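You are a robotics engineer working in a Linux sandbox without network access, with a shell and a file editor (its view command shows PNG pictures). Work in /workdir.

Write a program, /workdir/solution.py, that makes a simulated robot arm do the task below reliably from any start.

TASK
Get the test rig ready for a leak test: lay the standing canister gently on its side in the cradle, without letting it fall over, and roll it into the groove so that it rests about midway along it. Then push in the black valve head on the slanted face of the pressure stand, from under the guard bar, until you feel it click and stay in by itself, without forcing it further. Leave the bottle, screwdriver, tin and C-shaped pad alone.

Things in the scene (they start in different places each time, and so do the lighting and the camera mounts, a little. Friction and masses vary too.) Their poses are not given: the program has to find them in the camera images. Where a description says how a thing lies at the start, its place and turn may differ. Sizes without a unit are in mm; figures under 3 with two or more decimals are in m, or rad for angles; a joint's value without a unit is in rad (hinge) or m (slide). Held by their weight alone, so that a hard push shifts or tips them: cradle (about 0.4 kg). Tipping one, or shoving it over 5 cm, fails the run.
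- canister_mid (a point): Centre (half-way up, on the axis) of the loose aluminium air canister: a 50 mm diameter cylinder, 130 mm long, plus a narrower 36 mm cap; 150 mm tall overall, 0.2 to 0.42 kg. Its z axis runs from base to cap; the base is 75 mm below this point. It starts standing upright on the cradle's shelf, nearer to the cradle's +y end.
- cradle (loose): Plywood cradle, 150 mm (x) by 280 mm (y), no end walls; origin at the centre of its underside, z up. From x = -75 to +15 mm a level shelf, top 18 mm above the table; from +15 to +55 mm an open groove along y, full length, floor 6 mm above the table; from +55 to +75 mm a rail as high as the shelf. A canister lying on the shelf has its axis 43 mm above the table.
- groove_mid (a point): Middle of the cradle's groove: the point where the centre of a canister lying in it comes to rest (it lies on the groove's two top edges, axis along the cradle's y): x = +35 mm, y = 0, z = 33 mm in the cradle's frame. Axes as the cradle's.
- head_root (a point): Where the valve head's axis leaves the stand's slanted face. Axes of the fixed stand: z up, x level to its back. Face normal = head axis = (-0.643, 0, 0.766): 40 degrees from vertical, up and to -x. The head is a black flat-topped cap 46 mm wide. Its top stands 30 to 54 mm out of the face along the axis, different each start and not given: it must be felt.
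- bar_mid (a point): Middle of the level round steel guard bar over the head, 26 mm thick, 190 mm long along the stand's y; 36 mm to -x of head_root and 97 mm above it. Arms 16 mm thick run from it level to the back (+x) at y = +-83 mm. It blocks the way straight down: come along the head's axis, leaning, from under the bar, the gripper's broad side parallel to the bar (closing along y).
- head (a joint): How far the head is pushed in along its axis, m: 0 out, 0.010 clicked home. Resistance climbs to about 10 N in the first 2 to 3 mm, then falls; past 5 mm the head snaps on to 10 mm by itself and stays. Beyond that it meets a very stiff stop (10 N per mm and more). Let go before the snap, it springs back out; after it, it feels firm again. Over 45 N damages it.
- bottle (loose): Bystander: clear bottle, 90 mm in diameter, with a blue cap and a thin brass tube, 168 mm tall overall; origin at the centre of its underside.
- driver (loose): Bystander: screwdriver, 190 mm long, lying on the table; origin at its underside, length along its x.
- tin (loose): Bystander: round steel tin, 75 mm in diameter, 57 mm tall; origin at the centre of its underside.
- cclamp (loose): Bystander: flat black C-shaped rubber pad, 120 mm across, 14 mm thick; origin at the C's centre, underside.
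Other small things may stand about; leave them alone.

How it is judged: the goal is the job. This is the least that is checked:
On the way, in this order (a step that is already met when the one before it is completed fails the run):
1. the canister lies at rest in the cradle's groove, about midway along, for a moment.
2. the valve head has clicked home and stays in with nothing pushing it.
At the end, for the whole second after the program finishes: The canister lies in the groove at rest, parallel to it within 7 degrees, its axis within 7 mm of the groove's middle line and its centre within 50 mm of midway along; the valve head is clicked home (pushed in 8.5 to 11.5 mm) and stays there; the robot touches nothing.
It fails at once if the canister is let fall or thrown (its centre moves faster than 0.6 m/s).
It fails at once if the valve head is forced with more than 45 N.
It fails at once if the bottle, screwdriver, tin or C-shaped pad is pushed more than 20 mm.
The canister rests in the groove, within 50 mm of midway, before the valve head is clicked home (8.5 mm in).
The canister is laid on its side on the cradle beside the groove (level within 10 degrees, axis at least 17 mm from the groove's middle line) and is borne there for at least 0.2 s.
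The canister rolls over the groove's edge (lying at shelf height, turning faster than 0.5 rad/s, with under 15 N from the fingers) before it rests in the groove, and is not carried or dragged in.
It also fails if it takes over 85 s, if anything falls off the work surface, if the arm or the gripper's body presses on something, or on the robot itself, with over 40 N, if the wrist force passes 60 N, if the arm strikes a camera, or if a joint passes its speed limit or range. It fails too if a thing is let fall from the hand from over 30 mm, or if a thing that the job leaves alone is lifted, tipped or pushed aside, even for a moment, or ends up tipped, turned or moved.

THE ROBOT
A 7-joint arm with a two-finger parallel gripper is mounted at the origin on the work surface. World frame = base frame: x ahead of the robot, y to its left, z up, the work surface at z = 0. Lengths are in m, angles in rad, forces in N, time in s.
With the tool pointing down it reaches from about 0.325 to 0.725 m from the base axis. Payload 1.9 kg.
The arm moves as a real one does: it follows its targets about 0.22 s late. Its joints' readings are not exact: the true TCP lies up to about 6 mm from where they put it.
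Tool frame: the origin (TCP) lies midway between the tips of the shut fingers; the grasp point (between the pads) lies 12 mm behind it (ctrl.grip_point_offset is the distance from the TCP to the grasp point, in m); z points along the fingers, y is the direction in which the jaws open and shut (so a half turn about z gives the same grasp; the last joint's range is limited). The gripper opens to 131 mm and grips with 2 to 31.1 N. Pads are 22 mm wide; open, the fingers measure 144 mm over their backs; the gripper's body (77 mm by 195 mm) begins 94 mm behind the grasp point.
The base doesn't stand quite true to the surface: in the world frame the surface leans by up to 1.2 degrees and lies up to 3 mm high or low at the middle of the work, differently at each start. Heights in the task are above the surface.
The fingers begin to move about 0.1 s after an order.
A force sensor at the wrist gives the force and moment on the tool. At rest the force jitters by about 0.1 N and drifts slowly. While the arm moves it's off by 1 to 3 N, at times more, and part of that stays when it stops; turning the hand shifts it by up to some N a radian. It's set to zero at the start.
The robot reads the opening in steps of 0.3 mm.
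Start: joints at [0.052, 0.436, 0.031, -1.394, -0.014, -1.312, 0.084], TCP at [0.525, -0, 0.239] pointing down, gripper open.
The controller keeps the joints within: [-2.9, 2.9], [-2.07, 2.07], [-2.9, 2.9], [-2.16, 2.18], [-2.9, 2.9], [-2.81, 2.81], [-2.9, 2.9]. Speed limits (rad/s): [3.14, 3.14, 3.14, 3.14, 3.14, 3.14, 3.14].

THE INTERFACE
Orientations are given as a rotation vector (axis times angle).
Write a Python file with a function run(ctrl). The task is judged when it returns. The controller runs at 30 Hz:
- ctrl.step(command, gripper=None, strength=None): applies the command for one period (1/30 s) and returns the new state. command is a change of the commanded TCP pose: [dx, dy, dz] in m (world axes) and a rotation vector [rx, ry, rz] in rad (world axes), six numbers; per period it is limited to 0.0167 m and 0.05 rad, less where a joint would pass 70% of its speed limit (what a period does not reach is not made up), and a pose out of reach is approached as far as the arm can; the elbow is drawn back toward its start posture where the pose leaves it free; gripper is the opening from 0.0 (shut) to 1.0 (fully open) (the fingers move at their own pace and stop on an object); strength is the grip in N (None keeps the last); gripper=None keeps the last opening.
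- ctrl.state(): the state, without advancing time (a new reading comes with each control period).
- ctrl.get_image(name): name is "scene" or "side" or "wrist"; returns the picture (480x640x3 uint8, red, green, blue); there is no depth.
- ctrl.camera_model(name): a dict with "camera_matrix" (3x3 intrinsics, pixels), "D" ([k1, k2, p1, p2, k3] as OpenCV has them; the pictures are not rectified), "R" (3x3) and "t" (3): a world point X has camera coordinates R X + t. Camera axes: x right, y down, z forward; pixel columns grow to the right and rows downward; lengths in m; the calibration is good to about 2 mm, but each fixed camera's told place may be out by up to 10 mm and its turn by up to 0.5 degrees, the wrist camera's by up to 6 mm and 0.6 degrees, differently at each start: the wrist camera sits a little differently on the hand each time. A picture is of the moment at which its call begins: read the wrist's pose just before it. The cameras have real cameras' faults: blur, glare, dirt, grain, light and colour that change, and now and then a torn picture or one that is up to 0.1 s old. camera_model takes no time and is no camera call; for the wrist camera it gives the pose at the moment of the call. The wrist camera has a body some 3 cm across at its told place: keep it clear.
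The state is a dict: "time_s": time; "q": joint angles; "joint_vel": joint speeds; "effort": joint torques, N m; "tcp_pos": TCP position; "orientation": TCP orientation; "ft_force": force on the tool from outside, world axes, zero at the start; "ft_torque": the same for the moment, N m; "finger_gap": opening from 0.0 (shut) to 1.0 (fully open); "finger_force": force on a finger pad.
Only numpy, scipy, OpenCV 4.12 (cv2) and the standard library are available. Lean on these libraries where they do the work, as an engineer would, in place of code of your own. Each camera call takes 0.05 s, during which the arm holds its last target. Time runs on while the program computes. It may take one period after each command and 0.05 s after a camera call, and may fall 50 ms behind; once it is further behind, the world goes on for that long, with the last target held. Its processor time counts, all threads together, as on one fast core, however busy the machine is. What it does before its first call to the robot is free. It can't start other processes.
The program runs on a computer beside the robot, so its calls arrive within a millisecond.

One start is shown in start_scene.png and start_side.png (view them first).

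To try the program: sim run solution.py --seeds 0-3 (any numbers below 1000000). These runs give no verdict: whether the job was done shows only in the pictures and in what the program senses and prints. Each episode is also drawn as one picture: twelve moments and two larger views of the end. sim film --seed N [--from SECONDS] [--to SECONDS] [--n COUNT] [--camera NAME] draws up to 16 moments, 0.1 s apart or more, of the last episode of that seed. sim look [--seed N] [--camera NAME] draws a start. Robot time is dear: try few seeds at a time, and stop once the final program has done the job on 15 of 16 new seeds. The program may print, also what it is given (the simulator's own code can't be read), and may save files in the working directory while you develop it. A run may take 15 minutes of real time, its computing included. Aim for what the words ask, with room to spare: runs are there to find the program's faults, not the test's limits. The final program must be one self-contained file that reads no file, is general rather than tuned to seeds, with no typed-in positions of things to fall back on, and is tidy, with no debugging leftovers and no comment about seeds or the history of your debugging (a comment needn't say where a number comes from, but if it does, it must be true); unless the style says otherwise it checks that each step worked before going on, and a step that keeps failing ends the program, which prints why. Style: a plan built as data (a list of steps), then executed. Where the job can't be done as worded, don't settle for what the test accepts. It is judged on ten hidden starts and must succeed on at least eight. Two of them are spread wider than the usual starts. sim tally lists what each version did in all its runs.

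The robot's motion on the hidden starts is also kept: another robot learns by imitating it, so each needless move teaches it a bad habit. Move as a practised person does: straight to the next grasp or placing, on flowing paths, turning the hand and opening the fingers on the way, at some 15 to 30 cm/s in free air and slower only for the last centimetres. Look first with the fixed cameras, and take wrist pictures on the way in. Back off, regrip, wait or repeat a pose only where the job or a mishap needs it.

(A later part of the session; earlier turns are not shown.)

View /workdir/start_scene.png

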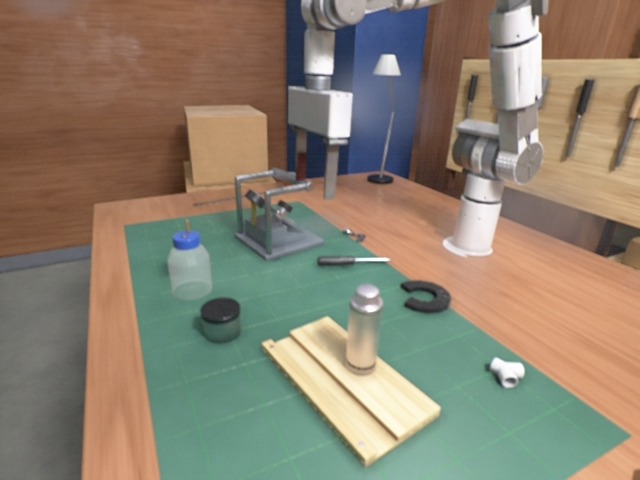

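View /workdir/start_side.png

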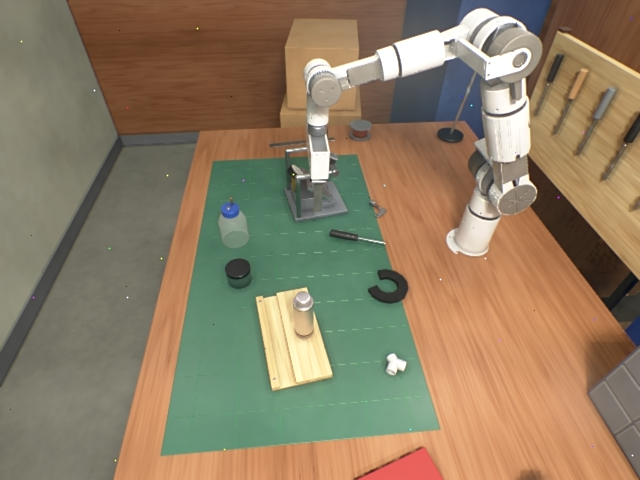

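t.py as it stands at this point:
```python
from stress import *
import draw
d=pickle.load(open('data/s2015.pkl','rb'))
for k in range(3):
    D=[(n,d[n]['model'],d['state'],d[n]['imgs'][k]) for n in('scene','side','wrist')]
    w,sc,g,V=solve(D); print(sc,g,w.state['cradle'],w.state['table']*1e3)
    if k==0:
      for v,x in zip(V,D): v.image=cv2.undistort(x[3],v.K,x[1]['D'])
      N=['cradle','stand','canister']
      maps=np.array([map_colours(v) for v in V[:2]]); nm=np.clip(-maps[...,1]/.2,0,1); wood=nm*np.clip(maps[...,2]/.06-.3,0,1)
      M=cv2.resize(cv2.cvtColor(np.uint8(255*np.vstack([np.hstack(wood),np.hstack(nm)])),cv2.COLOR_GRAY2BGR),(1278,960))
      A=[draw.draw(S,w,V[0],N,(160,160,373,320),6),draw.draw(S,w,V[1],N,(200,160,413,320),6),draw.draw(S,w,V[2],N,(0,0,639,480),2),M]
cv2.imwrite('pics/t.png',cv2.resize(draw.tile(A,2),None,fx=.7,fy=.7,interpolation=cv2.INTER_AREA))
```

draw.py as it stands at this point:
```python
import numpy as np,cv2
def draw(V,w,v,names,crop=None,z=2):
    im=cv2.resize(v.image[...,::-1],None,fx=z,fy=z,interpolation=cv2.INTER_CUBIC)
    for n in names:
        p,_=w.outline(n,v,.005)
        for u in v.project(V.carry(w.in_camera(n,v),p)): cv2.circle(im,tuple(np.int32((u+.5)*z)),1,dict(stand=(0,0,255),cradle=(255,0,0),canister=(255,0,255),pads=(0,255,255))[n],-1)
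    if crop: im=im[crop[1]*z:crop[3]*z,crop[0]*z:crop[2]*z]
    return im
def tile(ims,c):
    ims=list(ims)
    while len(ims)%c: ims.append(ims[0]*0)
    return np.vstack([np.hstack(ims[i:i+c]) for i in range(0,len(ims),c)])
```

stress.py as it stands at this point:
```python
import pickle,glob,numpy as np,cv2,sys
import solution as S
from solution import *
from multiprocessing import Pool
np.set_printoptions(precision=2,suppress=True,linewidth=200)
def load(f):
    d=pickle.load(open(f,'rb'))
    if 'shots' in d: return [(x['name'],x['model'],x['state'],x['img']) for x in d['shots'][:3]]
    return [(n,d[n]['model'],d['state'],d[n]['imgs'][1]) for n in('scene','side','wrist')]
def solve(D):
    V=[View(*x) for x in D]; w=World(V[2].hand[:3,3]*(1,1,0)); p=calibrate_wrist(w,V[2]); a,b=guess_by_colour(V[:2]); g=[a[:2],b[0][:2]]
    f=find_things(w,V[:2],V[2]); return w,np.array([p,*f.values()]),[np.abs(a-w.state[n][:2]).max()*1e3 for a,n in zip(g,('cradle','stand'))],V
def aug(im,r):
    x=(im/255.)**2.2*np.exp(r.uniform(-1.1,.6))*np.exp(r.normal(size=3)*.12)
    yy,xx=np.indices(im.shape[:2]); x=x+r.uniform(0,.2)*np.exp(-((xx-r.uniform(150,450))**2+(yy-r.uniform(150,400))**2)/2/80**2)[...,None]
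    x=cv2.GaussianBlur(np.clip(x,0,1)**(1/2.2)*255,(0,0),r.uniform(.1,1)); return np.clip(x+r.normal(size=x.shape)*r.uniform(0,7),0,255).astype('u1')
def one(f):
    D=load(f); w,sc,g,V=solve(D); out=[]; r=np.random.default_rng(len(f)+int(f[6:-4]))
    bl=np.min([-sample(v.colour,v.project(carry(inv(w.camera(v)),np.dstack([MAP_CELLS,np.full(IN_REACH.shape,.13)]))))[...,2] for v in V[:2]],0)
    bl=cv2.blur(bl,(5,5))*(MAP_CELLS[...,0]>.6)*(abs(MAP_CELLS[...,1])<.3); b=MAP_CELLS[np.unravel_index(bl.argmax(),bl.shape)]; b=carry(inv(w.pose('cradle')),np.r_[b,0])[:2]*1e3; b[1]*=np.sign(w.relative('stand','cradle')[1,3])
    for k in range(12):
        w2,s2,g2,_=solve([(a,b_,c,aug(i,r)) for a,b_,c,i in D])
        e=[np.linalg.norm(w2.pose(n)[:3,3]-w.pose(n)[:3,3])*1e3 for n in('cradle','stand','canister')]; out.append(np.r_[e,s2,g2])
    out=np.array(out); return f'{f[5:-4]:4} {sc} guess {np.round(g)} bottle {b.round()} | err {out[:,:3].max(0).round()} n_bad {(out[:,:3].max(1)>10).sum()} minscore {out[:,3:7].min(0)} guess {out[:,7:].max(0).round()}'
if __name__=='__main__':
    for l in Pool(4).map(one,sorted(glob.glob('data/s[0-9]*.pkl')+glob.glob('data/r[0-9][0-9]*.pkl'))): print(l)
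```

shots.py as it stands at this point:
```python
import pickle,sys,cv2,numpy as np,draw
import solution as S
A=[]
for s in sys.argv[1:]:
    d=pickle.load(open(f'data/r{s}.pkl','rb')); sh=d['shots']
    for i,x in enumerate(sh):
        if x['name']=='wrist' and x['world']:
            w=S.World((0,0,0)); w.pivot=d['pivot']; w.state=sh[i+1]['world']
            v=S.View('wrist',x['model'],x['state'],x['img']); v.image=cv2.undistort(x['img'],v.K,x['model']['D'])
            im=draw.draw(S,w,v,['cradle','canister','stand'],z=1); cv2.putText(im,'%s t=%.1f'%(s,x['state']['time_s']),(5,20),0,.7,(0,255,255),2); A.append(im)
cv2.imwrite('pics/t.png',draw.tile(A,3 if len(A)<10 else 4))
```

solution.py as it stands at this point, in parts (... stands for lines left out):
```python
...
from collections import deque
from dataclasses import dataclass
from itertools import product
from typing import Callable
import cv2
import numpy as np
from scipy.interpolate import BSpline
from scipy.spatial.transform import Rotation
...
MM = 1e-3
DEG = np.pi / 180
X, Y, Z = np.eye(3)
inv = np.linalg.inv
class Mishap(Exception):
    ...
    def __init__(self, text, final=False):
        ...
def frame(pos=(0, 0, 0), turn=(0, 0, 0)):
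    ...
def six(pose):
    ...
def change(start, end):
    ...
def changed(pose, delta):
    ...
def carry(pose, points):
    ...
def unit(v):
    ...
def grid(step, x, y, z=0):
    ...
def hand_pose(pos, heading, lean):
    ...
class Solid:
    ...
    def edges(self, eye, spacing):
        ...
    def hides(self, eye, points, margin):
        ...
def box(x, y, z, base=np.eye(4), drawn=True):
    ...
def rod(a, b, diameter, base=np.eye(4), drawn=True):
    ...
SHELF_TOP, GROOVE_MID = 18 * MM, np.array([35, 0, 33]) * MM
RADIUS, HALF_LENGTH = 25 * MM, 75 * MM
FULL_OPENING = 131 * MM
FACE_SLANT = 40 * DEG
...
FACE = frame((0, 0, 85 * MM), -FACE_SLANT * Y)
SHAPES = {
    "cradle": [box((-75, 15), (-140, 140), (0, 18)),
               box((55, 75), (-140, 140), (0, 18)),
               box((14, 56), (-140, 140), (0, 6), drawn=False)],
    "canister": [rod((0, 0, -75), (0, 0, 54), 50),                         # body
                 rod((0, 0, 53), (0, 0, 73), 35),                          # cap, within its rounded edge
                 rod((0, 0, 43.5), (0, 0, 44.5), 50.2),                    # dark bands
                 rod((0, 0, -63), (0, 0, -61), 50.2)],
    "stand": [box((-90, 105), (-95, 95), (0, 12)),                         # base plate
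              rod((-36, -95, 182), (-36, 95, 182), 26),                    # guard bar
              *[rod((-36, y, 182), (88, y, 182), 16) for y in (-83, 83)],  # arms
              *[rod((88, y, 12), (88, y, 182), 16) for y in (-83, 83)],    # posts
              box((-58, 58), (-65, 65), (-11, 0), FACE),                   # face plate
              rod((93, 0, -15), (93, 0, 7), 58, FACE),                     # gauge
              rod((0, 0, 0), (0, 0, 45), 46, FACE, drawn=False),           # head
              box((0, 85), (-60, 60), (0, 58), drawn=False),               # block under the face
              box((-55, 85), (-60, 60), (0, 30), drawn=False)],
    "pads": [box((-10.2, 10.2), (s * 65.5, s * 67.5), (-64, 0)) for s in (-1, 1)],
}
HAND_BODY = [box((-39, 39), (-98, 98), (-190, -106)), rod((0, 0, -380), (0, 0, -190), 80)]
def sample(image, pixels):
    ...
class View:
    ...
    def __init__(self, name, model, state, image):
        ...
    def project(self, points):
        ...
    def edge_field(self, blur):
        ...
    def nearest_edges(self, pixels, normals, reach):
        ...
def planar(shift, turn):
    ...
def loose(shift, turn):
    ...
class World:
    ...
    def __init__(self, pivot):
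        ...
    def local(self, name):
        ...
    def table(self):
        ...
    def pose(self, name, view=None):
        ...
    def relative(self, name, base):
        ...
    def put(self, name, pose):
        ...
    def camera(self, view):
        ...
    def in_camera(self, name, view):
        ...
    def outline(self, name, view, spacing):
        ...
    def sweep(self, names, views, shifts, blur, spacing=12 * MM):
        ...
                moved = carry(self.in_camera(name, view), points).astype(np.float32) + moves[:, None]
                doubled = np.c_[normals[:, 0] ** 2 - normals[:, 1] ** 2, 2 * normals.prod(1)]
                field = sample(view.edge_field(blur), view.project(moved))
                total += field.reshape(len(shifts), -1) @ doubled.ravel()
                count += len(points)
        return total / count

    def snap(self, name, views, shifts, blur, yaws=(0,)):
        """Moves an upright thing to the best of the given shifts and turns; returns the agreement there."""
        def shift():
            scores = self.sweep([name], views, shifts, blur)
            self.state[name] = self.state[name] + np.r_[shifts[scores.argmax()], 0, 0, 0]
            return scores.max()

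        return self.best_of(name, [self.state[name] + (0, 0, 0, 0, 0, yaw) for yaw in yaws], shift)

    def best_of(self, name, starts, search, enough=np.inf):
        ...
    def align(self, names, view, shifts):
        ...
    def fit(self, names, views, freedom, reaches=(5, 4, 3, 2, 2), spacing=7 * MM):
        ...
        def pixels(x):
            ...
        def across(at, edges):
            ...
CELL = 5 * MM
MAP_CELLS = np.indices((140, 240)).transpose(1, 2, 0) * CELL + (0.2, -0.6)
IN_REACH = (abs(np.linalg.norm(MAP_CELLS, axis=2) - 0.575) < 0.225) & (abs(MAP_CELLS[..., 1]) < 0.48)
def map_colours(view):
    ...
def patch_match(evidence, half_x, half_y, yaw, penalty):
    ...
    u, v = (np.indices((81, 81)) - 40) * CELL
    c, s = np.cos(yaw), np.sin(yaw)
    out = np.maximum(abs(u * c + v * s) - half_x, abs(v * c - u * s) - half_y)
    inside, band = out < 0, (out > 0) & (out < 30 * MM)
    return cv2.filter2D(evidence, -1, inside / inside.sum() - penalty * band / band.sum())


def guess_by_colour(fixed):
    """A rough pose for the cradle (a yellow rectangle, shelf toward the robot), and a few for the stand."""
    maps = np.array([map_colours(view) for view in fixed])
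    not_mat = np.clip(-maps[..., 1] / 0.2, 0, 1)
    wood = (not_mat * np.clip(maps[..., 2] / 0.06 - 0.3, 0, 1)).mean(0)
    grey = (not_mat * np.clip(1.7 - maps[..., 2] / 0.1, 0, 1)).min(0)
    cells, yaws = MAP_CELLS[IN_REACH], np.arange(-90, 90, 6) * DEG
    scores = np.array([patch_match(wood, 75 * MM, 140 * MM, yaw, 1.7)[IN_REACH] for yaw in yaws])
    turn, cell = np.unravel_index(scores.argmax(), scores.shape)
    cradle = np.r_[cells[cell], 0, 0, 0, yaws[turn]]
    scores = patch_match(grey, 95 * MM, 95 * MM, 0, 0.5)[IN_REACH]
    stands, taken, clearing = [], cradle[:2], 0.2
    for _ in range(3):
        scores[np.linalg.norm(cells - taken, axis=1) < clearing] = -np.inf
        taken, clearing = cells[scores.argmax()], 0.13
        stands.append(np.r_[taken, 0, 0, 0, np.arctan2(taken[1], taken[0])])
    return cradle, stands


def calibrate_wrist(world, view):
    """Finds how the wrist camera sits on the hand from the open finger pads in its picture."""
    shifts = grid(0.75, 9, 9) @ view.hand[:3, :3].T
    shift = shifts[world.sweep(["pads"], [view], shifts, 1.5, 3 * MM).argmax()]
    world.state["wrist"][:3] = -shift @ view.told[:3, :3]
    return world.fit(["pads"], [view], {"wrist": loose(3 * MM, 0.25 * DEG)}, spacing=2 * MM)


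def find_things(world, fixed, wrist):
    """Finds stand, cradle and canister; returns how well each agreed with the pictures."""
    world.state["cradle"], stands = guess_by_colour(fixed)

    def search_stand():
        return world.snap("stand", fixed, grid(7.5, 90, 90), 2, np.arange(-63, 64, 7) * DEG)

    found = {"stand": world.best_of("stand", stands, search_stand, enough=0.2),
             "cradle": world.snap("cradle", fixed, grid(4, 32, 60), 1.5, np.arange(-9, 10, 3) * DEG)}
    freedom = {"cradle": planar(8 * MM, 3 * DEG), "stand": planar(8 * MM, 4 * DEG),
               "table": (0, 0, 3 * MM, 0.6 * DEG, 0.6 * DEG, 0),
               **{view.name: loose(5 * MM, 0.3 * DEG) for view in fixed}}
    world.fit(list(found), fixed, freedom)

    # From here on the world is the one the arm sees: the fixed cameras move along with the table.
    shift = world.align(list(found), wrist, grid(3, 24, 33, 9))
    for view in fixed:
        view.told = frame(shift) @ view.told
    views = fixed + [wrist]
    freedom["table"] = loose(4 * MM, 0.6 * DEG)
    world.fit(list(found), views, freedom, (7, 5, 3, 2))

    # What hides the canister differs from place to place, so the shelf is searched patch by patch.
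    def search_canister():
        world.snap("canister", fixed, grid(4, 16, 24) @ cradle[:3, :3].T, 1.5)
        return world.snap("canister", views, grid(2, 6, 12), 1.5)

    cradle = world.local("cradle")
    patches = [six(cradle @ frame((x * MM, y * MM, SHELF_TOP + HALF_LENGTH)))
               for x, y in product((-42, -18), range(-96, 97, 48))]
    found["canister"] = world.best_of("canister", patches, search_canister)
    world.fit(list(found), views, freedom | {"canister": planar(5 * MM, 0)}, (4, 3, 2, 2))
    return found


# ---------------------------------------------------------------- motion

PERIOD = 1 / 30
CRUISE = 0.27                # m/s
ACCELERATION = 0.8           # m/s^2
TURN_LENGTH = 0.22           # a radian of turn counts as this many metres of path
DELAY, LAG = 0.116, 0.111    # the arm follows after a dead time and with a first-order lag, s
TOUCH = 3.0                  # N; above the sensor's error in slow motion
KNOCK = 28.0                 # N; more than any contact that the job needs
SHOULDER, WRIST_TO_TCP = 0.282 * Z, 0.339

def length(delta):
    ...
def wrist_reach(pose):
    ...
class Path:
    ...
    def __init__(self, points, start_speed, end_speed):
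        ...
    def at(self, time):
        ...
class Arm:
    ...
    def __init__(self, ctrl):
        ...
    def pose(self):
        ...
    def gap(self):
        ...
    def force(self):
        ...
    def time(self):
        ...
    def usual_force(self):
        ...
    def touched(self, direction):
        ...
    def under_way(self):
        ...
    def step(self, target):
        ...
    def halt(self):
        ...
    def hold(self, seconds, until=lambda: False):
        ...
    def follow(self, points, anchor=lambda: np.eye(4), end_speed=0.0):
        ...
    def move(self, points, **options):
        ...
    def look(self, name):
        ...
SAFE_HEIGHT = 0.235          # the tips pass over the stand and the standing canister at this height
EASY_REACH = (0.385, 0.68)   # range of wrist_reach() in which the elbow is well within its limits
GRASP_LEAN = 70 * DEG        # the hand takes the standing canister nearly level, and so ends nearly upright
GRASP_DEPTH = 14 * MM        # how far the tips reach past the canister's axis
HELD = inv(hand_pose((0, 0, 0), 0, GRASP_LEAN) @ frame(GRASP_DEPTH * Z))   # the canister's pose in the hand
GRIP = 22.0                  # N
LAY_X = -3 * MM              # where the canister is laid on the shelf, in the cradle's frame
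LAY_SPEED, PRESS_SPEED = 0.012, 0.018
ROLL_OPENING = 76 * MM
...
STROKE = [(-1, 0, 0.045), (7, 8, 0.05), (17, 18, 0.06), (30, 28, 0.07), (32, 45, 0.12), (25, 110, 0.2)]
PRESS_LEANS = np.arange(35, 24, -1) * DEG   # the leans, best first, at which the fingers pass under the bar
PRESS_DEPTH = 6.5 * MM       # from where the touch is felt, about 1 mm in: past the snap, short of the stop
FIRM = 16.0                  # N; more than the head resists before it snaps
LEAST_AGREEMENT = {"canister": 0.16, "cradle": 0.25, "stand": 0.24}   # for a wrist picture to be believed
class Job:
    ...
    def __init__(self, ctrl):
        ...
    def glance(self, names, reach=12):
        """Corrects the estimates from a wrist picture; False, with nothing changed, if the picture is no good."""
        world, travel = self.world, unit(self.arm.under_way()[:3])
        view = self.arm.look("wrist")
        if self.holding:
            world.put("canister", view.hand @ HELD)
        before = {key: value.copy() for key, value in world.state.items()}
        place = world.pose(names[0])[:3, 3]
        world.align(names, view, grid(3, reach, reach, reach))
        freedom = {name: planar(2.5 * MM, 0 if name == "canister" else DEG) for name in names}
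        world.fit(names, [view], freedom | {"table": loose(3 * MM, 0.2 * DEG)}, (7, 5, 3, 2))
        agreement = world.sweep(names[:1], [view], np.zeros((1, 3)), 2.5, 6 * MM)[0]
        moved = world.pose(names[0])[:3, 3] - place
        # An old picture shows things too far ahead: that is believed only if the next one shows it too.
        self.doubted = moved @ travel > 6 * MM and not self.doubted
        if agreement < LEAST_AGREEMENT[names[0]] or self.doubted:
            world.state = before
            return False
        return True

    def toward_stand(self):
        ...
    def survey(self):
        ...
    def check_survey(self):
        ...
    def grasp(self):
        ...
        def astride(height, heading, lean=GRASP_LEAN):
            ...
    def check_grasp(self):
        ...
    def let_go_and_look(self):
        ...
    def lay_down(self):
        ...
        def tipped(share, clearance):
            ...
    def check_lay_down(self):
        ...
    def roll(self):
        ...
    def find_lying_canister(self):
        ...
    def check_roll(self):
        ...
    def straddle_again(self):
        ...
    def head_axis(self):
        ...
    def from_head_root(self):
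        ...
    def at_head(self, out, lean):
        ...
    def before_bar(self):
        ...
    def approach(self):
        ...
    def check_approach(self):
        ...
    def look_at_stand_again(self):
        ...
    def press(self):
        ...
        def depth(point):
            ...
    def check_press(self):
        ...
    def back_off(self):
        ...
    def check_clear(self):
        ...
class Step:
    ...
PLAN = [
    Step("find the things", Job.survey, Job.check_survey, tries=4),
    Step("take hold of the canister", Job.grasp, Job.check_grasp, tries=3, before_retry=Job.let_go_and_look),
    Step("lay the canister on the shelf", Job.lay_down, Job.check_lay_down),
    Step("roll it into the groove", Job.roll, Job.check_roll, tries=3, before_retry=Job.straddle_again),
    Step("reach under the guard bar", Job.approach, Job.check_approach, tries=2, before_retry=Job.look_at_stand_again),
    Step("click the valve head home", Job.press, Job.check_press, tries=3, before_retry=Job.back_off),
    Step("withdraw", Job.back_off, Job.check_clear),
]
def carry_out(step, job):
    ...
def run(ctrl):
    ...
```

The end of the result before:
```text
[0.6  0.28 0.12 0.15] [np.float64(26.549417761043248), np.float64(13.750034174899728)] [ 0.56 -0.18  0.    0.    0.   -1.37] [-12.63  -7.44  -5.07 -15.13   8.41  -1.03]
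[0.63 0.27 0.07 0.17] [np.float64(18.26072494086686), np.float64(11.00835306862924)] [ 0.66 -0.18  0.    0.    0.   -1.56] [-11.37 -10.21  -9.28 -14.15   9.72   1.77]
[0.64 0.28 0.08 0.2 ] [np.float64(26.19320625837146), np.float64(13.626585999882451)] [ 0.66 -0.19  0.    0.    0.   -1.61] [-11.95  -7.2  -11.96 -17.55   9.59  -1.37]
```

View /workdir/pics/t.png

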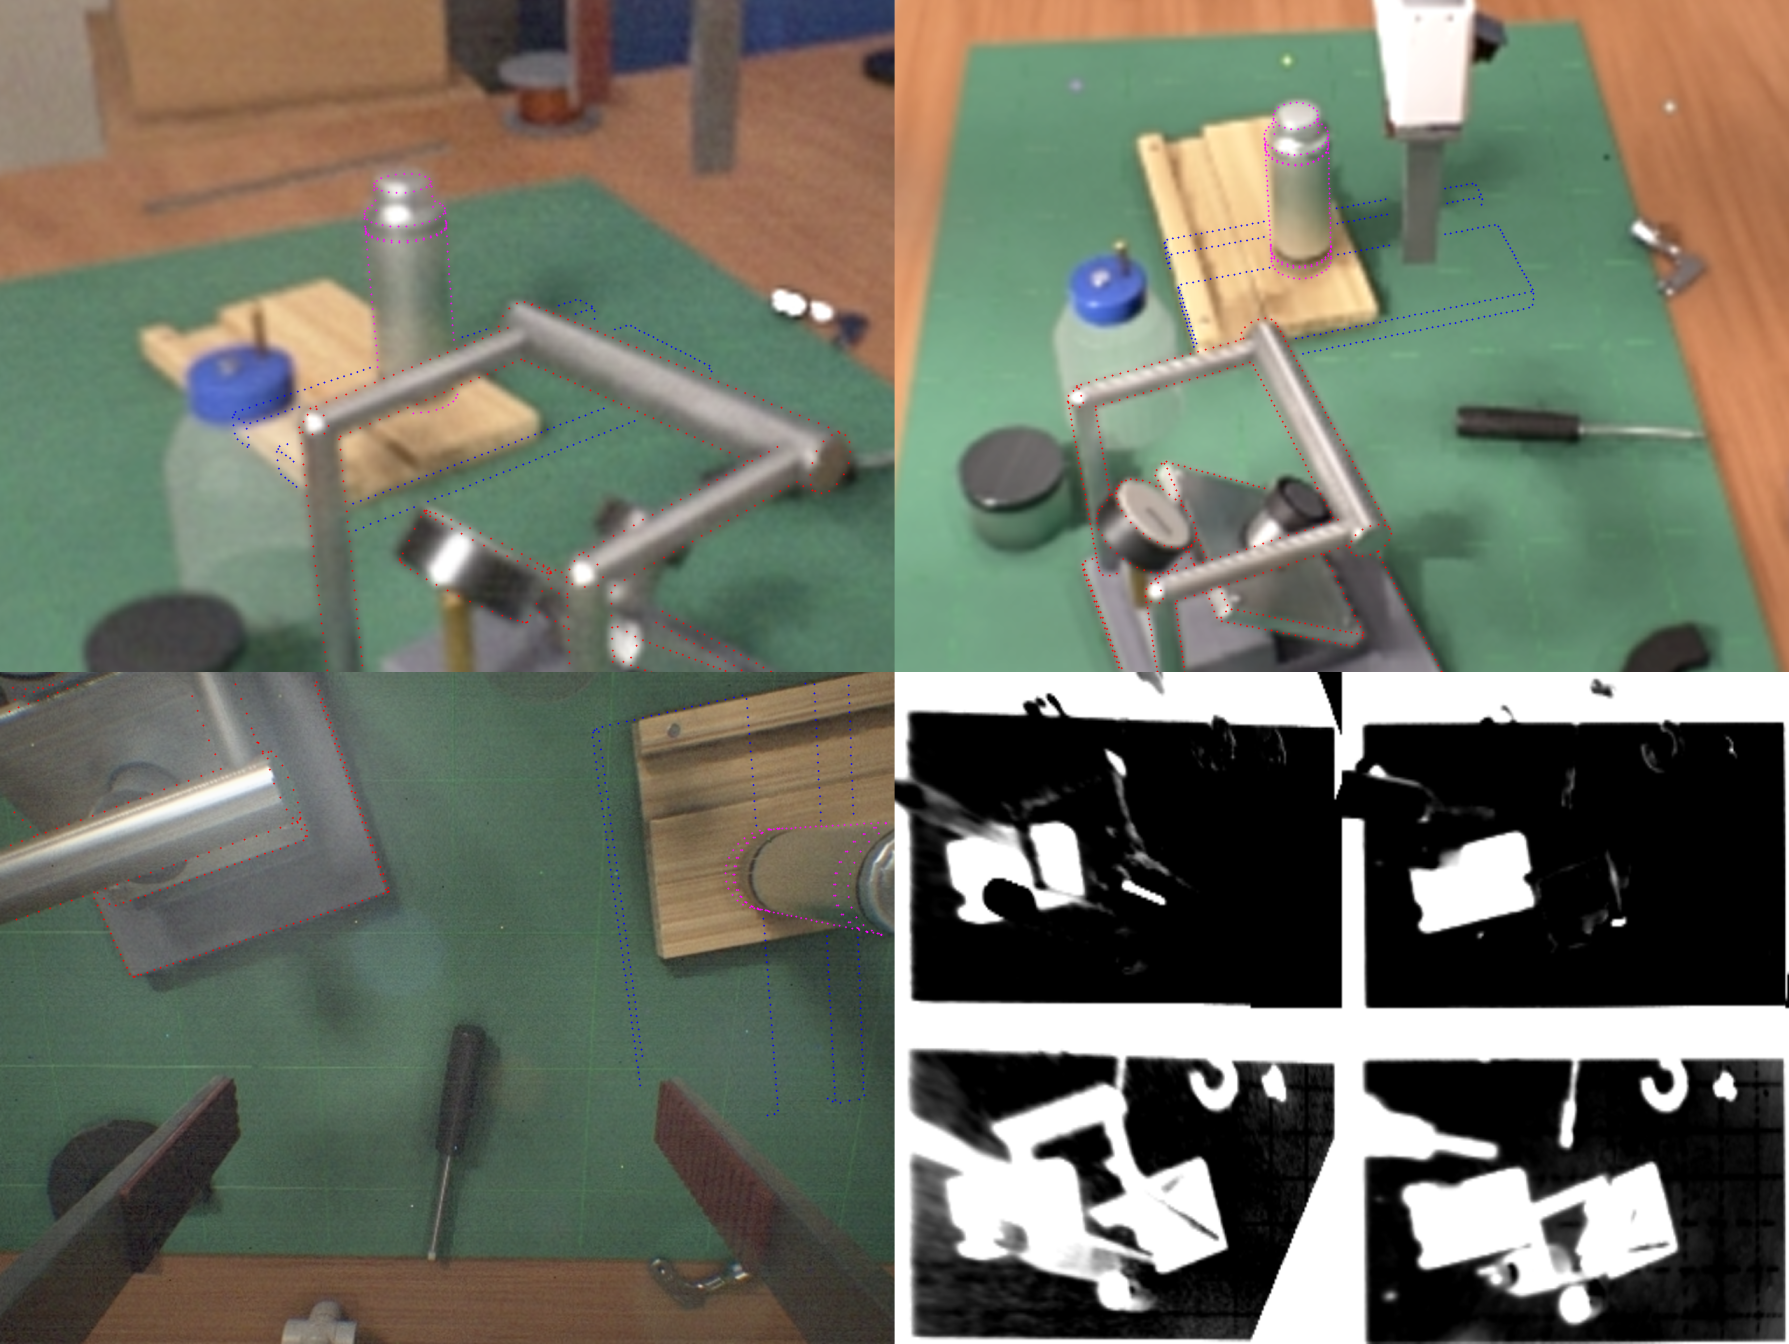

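```bash
cd /workdir; cat > t.py <<'E'
from stress import *
V=[View(*x) for x in load('data/s2015.pkl')]
maps=np.array([map_colours(v) for v in V[:2]]); nm=np.clip(-maps[...,1]/.2,0,1); W=nm*np.clip(maps[...,2]/.06-.3,0,1)
for name,wood in (('mean',W.mean(0)),('min',W.min(0)),('side',W[1])):
  for pen in (1,1.7):
    o=[]
    for yaw in (-90,-78,-45,0,6,12,18,30):
        s=patch_match(wood,.075,.14,yaw*DEG,pen)[IN_REACH]; o.append((yaw,round(float(s.max()),2),MAP_CELLS[IN_REACH][s.argmax()].round(2).tolist()))
    print(name,pen,*o)
cv2.imwrite('pics/t.png',cv2.resize(np.uint8(np.hstack([W[0],W[1],W.mean(0)*.7+.3*IN_REACH])*255),None,fx=2.5,fy=2.5))
E
python3 t.py
```

View /workdir/pics/t.png

```text
mean 1 (-90, 0.43, [0.2, 0.48]) (-78, 0.41, [0.2, 0.48]) (-45, 0.4, [0.6, -0.19]) (0, 0.4, [0.24, 0.42]) (6, 0.43, [0.64, -0.24]) (12, 0.46, [0.64, -0.24]) (18, 0.46, [0.64, -0.24]) (30, 0.4, [0.64, -0.24])
mean 1.7 (-90, 0.33, [0.66, -0.16]) (-78, 0.29, [0.58, -0.18]) (-45, 0.25, [0.6, -0.19]) (0, 0.19, [0.62, -0.19]) (6, 0.21, [0.64, -0.18]) (12, 0.24, [0.64, -0.19]) (18, 0.25, [0.63, -0.19]) (30, 0.2, [0.62, -0.18])
min 1 (-90, 0.49, [0.2, 0.48]) (-78, 0.48, [0.2, 0.48]) (-45, 0.4, [0.2, 0.44]) (0, 0.49, [0.24, 0.42]) (6, 0.48, [0.62, -0.18]) (12, 0.49, [0.64, -0.24]) (18, 0.48, [0.62, -0.18]) (30, 0.41, [0.62, -0.18])
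min 1.7 (-90, 0.32, [0.68, -0.15]) (-78, 0.29, [0.67, -0.16]) (-45, 0.32, [0.62, -0.18]) (0, 0.45, [0.62, -0.18]) (6, 0.44, [0.62, -0.18]) (12, 0.46, [0.62, -0.18]) (18, 0.44, [0.62, -0.18]) (30, 0.34, [0.62, -0.18])
side 1 (-90, 0.41, [0.62, -0.17]) (-78, 0.4, [0.58, -0.18]) (-45, 0.4, [0.62, -0.18]) (0, 0.58, [0.64, -0.24]) (6, 0.65, [0.65, -0.24]) (12, 0.71, [0.65, -0.23]) (18, 0.71, [0.66, -0.26]) (30, 0.6, [0.65, -0.26])
side 1.7 (-90, 0.28, [0.62, -0.16]) (-78, 0.27, [0.6, -0.18]) (-45, 0.26, [0.62, -0.18]) (0, 0.36, [0.64, -0.23]) (6, 0.46, [0.65, -0.24]) (12, 0.55, [0.65, -0.23]) (18, 0.53, [0.66, -0.26]) (30, 0.4, [0.65, -0.26])
```

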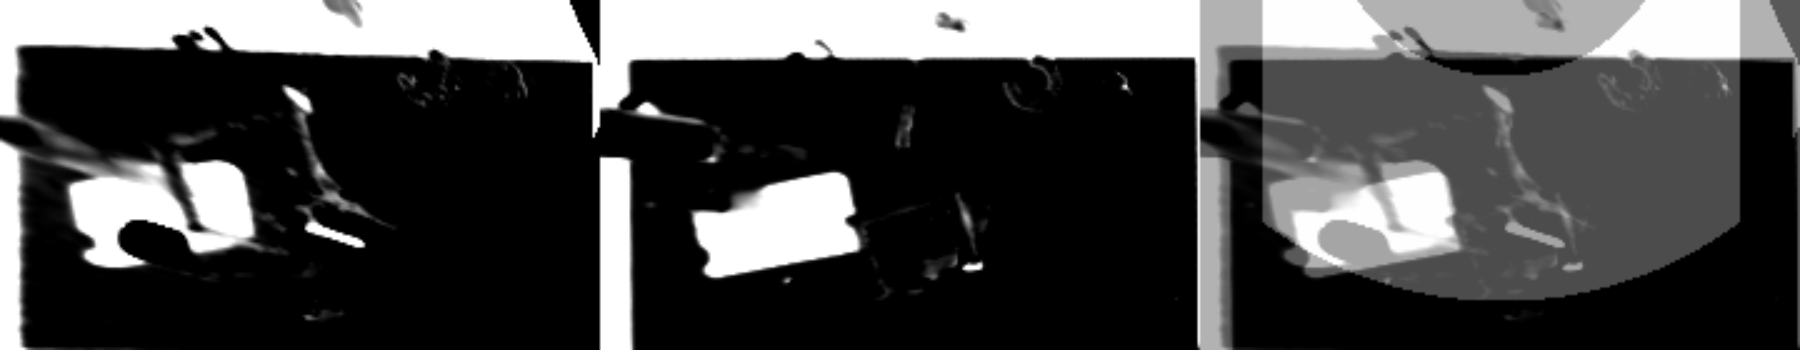

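```bash
cd /workdir; python3 - <<'E'
s=open('solution.py').read()
a=s.index("def guess_by_colour(");b=s.index("def calibrate_wrist(")
s=s[:a]+'''def guess_by_colour(fixed):
    """A few rough poses for the cradle (a yellow rectangle, shelf toward the robot) and for the stand."""
    maps = np.array([map_colours(view) for view in fixed])
    not_mat = np.clip(-maps[..., 1] / 0.2, 0, 1)
    wood = not_mat * np.clip(maps[..., 2] / 0.06 - 0.3, 0, 1)
    grey = (not_mat * np.clip(1.7 - maps[..., 2] / 0.1, 0, 1)).min(0)
    cells, yaws = MAP_CELLS[IN_REACH], np.arange(-48, 49, 6) * DEG
    guesses = []
    for evidence in (*wood, wood.min(0)):
        scores = np.array([patch_match(evidence, 75 * MM, 140 * MM, yaw, 1.5)[IN_REACH] for yaw in yaws])
        turn, cell = np.unravel_index(scores.argmax(), scores.shape)
        guesses.append((scores.max(), np.r_[cells[cell], 0, 0, 0, yaws[turn]]))
    cradles = [pose for _, pose in sorted(guesses, key=lambda guess: -guess[0])]
    scores = patch_match(grey, 95 * MM, 95 * MM, 0, 0.5)[IN_REACH]
    stands, taken, clearing = [], cradles[0][:2], 0.2
    for _ in range(3):
        scores[np.linalg.norm(cells - taken, axis=1) < clearing] = -np.inf
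        taken, clearing = cells[scores.argmax()], 0.13
        stands.append(np.r_[taken, 0, 0, 0, np.arctan2(taken[1], taken[0])])
    return cradles, stands


'''+s[b:]
a=s.index("def find_things(");b=s.index("# ---------------------------------------------------------------- motion")
s=s[:a]+'''def find_things(world, fixed, wrist):
    """Finds stand, cradle and canister; returns how well each agrees with the pictures."""
    views, large = fixed + [wrist], ["stand", "cradle"]

    def along_cradle(shifts):
        return shifts @ world.local("cradle")[:3, :3].T

    def search_stand():
        return world.snap("stand", fixed, grid(7.5, 90, 90), 2, np.arange(-63, 64, 7) * DEG)

    def search_cradle():
        return world.snap("cradle", fixed, along_cradle(grid(4, 28, 68)), 1.5, np.arange(-12, 13, 3) * DEG)

    def search_canister():
        world.snap("canister", fixed, along_cradle(grid(4, 16, 24)), 1.5)
        return world.snap("canister", views, grid(2, 6, 12), 1.5)

    cradles, stands = guess_by_colour(fixed)
    world.best_of("stand", stands, search_stand, enough=0.2)
    world.best_of("cradle", cradles, search_cradle, enough=0.3)
    freedom = {"cradle": planar(8 * MM, 3 * DEG), "stand": planar(8 * MM, 4 * DEG),
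               "table": (0, 0, 3 * MM, 0.6 * DEG, 0.6 * DEG, 0),
               **{view.name: loose(5 * MM, 0.3 * DEG) for view in fixed}}
    world.fit(large, fixed, freedom)

    # From here on the world is the one the arm sees: the fixed cameras move along with the table.
    shift = world.align(large, wrist, grid(3, 24, 33, 9))
    for view in fixed:
        view.told = frame(shift) @ view.told
    freedom["table"] = loose(4 * MM, 0.6 * DEG)
    world.fit(large, views, freedom, (7, 5, 3, 2))

    # What hides the canister differs from place to place, so the shelf is searched patch by patch.
    patches = [six(world.local("cradle") @ frame((x * MM, y * MM, SHELF_TOP + HALF_LENGTH)))
               for x, y in product((-42, -18), range(-96, 97, 48))]
    world.best_of("canister", patches, search_canister)
    world.fit(large + ["canister"], views, freedom | {"canister": planar(5 * MM, 0)}, (4, 3, 2, 2))
    return {name: world.agreement(name, views, 1.5) for name in large + ["canister"]}


'''+s[b:]
s=s.replace('''    def snap(self,''','''    def agreement(self, name, views, blur=2.5):
        return self.sweep([name], views, np.zeros((1, 3)), blur, 6 * MM)[0]

    def snap(self,''')
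s=s.replace('''        agreement = world.sweep(names[:1], [view], np.zeros((1, 3)), 2.5, 6 * MM)[0]
''','').replace("if agreement < LEAST_AGREEMENT[names[0]] or self.doubted:","if self.doubted or world.agreement(names[0], [view]) < LEAST_AGREEMENT[names[0]]:")
open('solution.py','w').write(s)
s=open('stress.py').read()
s=s.replace("g=[a[:2],b[0][:2]]","g=[a[0][:2],b[0][:2]]").replace("guess {np.round(g)} bottle {b.round()} ","")
open('stress.py','w').write(s)
E
OMP_NUM_THREADS=1 python3 stress.py; cat > t.py <<'E'
from stress import *
import copy
for f in ('s2015','s1','s12','r24','s0'):
    D=load(f'data/{f}.pkl'); w,*_=solve(D); o=[]
    og=S.guess_by_colour
    for d in ((0,.06,-1.5),(.08,0,0),(0,.15,0),(0,0,.6)):
        S.guess_by_colour=lambda fx:([w.state['cradle']+[d[0],d[1],0,0,0,d[2]]],og(fx)[1]); o.append(solve(D)[1][2:])
    S.guess_by_colour=og; print(f,w.state['cradle'],'wrong cradle starts ->',*o)
for s in (20,21,22,23,24,25):
    d=pickle.load(open(f'data/r{s}.pkl','rb')); sh=d['shots']
    i=[i for i,x in enumerate(sh) if 7.5<x['state']['time_s']<9.5][0]; x=sh[i]; v=View('wrist',x['model'],x['state'],x['img'])
    w=World((0,0,0)); w.pivot=d['pivot']; w.state=copy.deepcopy(x['world'])
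    w.align(["cradle"], v, grid(3, 9, 9, 15)); w.fit(["cradle"], [v], {"table": loose(3 * MM, 0.2 * DEG)}); print(s,w.agreement('cradle',[v]).round(2))
E
OMP_NUM_THREADS=1 python3 t.py
```

```text
r11  [0.63 0.42 0.52 0.38] | err [2. 4. 2.] n_bad 0 minscore [0.5  0.28 0.44 0.29] guess [18. 25.]
r20  [0.52 0.5  0.47 0.26] | err [3. 5. 4.] n_bad 0 minscore [0.47 0.38 0.4  0.19] guess [36. 18.]
r21  [0.5  0.38 0.48 0.3 ] | err [4. 3. 4.] n_bad 0 minscore [0.46 0.26 0.42 0.24] guess [ 13. 113.]
r22  [0.67 0.47 0.53 0.37] | err [1. 4. 2.] n_bad 0 minscore [0.5  0.28 0.44 0.3 ] guess [29. 30.]
r23  [0.5  0.45 0.51 0.33] | err [8. 9. 8.] n_bad 0 minscore [0.45 0.25 0.44 0.25] guess [39. 14.]
r24  [0.71 0.5  0.32 0.3 ] | err [6. 4. 3.] n_bad 0 minscore [0.56 0.35 0.25 0.23] guess [10. 28.]
r25  [0.77 0.38 0.5  0.34] | err [4. 4. 3.] n_bad 0 minscore [0.61 0.26 0.39 0.24] guess [ 10. 316.]
s0   [0.5  0.43 0.52 0.37] | err [4. 3. 4.] n_bad 0 minscore [0.41 0.32 0.44 0.28] guess [44. 11.]
s1   [0.77 0.48 0.46 0.28] | err [5. 3. 2.] n_bad 0 minscore [0.57 0.31 0.37 0.14] guess [ 7. 12.]
s10  [0.62 0.44 0.52 0.32] | err [2. 3. 2.] n_bad 0 minscore [0.4  0.29 0.45 0.25] guess [12. 19.]
s1006 [0.57 0.43 0.47 0.24] | err [1. 1. 2.] n_bad 0 minscore [0.51 0.29 0.4  0.18] guess [ 9. 68.]
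s11  [0.63 0.42 0.52 0.4 ] | err [2. 4. 2.] n_bad 0 minscore [0.51 0.3  0.44 0.31] guess [32. 24.]
s12  [0.64 0.47 0.46 0.2 ] | err [2. 3. 5.] n_bad 0 minscore [0.57 0.27 0.39 0.14] guess [21. 16.]
s13  [0.56 0.51 0.55 0.27] | err [2. 2. 3.] n_bad 0 minscore [0.51 0.34 0.45 0.14] guess [ 20. 720.]
s14  [0.64 0.46 0.48 0.31] | err [4. 4. 4.] n_bad 0 minscore [0.6  0.35 0.39 0.21] guess [15.  8.]
s15  [0.61 0.42 0.52 0.33] | err [ 5. 11.  3.] n_bad 1 minscore [0.57 0.2  0.37 0.21] guess [10. 23.]
s2   [0.6  0.46 0.53 0.37] | err [2. 2. 2.] n_bad 0 minscore [0.55 0.35 0.47 0.32] guess [27. 85.]
s2015 [0.63 0.44 0.41 0.25] | err [24.  5. 77.] n_bad 3 minscore [0.28 0.26 0.25 0.07] guess [25. 25.]
s3   [0.51 0.5  0.49 0.27] | err [5. 3. 3.] n_bad 0 minscore [0.47 0.32 0.4  0.21] guess [13. 14.]
s4   [0.59 0.41 0.54 0.4 ] | err [2. 4. 2.] n_bad 0 minscore [0.45 0.24 0.43 0.28] guess [11. 15.]
s5   [0.74 0.48 0.52 0.31] | err [2. 2. 2.] n_bad 0 minscore [0.65 0.32 0.39 0.21] guess [23.  8.]
s6   [0.56 0.46 0.58 0.32] | err [5. 7. 6.] n_bad 0 minscore [0.43 0.19 0.36 0.15] guess [12. 99.]
s7   [0.66 0.46 0.44 0.35] | err [6. 3. 1.] n_bad 0 minscore [0.57 0.3  0.38 0.27] guess [31. 12.]
s8   [0.53 0.46 0.55 0.39] | err [2. 2. 2.] n_bad 0 minscore [0.43 0.31 0.44 0.3 ] guess [17. 13.]
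s9   [0.58 0.45 0.48 0.32] | err [ 20. 809.  34.] n_bad 1 minscore [0.53 0.03 0.32 0.16] guess [24. 57.]
s2015 [ 0.65 -0.25  0.    0.    0.    0.19] wrong cradle starts -> [0.16 0.23] [0.12 0.12] [0.18 0.25] [0.14 0.25]
s1 [ 0.57 -0.11  0.    0.    0.    0.19] wrong cradle starts -> [0.08 0.28] [0.14 0.09] [0.14 0.08] [0.14 0.28]
s12 [ 0.45 -0.2   0.    0.    0.   -0.12] wrong cradle starts -> [0.03 0.16] [0.17 0.1 ] [0.33 0.2 ] [0.1  0.09]
r24 [ 0.61 -0.27  0.    0.    0.    0.02] wrong cradle starts -> [0.11 0.32] [0.18 0.14] [0.17 0.3 ] [0.11 0.31]
s0 [ 0.55  0.29  0.    0.    0.   -0.19] wrong cradle starts -> [0.08 0.15] [0.18 0.16] [0.3  0.35] [0.13 0.37]
20 0.47
21 0.43
22 0.47
23 0.39
24 0.44
25 0.51
```

```bash
cd /workdir; cat > t.py <<'E'
from stress import *
import draw
A=[]
for f in ('s2015','r24'):
    D=load(f'data/{f}.pkl'); w,sc,g,V=solve(D); print(f,sc,{k:w.state[k]*1e3 for k in('table','scene','side')},[w.agreement('cradle',[v],1.5) for v in V])
    for v,x in zip(V,D): v.image=cv2.undistort(x[3],v.K,x[1]['D'])
    N=['cradle','canister']
    A+=[draw.draw(S,w,V[0],N,(170,180,330,300),4),draw.draw(S,w,V[1],N,(220,170,380,290),4),draw.draw(S,w,V[2],N,None,1)]
    if f=='s2015':
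        r=np.random.default_rng(len('data/s2015.pkl')+2015)
        for k in range(12):
            w2,s2,g2,_=solve([(a,b_,c,aug(i,r)) for a,b_,c,i in D]); print('  ',s2,[(w2.pose(n)[:3,3]-w.pose(n)[:3,3])*1e3 for n in('cradle','canister')])
cv2.imwrite('pics/t.png',draw.tile(A,3))
E
OMP_NUM_THREADS=1 python3 t.py
```

View /workdir/pics/t.png

```text
s2015 [0.63 0.44 0.41 0.25] {'table': array([-15.44, -12.  ,  -4.06, -19.08,   7.72,  -1.56]), 'scene': array([ -1.68,  -0.08, -14.53,  -8.12,  -5.93,  -1.44]), 'side': array([-0.88, -0.84, -1.45,  1.21,  4.21,  4.14])} [np.float64(0.23249190609080114), np.float64(0.4711954327121687), np.float64(0.493197875948283)]
   [0.58 0.39 0.39 0.2 ] [array([-0.1 ,  0.62,  2.91]), array([0.42, 0.95, 2.95])]
   [0.54 0.3  0.36 0.19] [array([-0.06,  0.04,  1.52]), array([ 0.19, -0.06,  1.45])]
   [0.61 0.29 0.25 0.07] [array([23.26,  4.39, -3.51]), array([ 20.44, -71.49,  -2.1 ])]
   [0.56 0.3  0.37 0.2 ] [array([-0.06, -0.04,  1.67]), array([-0.61, -0.71,  1.33])]
   [0.61 0.42 0.38 0.22] [array([0.3 , 1.06, 3.27]), array([0.13, 0.58, 3.26])]
   [0.63 0.26 0.25 0.07] [array([23.15,  3.03, -7.32]), array([ 20.1 , -73.48,  -5.71])]
   [0.6  0.29 0.26 0.08] [array([22.97,  3.71, -4.9 ]), array([ 21.83, -73.55,  -3.42])]
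   [0.55 0.37 0.38 0.22] [array([ 0.09, -0.8 , -1.04]), array([ 0.11, -1.24, -0.97])]
   [0.57 0.3  0.36 0.19] [array([0.37, 0.03, 1.25]), array([-0.19, -0.37,  1.19])]
   [0.54 0.35 0.37 0.21] [array([0.51, 0.16, 0.23]), array([ 0.32, -0.19,  0.17])]
   [0.57 0.38 0.38 0.22] [array([0.25, 0.37, 1.87]), array([-0.41, -0.29,  1.82])]
   [0.28 0.4  0.39 0.22] [array([0.24, 0.63, 2.85]), array([0.28, 0.97, 2.76])]
r24 [0.71 0.5  0.32 0.3 ] {'table': array([-8.79, -0.59, -3.79,  3.4 , -9.18, -0.4 ]), 'scene': array([-4.44,  0.62,  5.9 ,  0.26, -2.14,  2.34]), 'side': array([ 0.15,  1.88,  1.46, -4.6 , -0.17, -3.95])} [np.float64(0.20027989680087518), np.float64(0.36007397160420196), np.float64(0.3915989108806883)]
```

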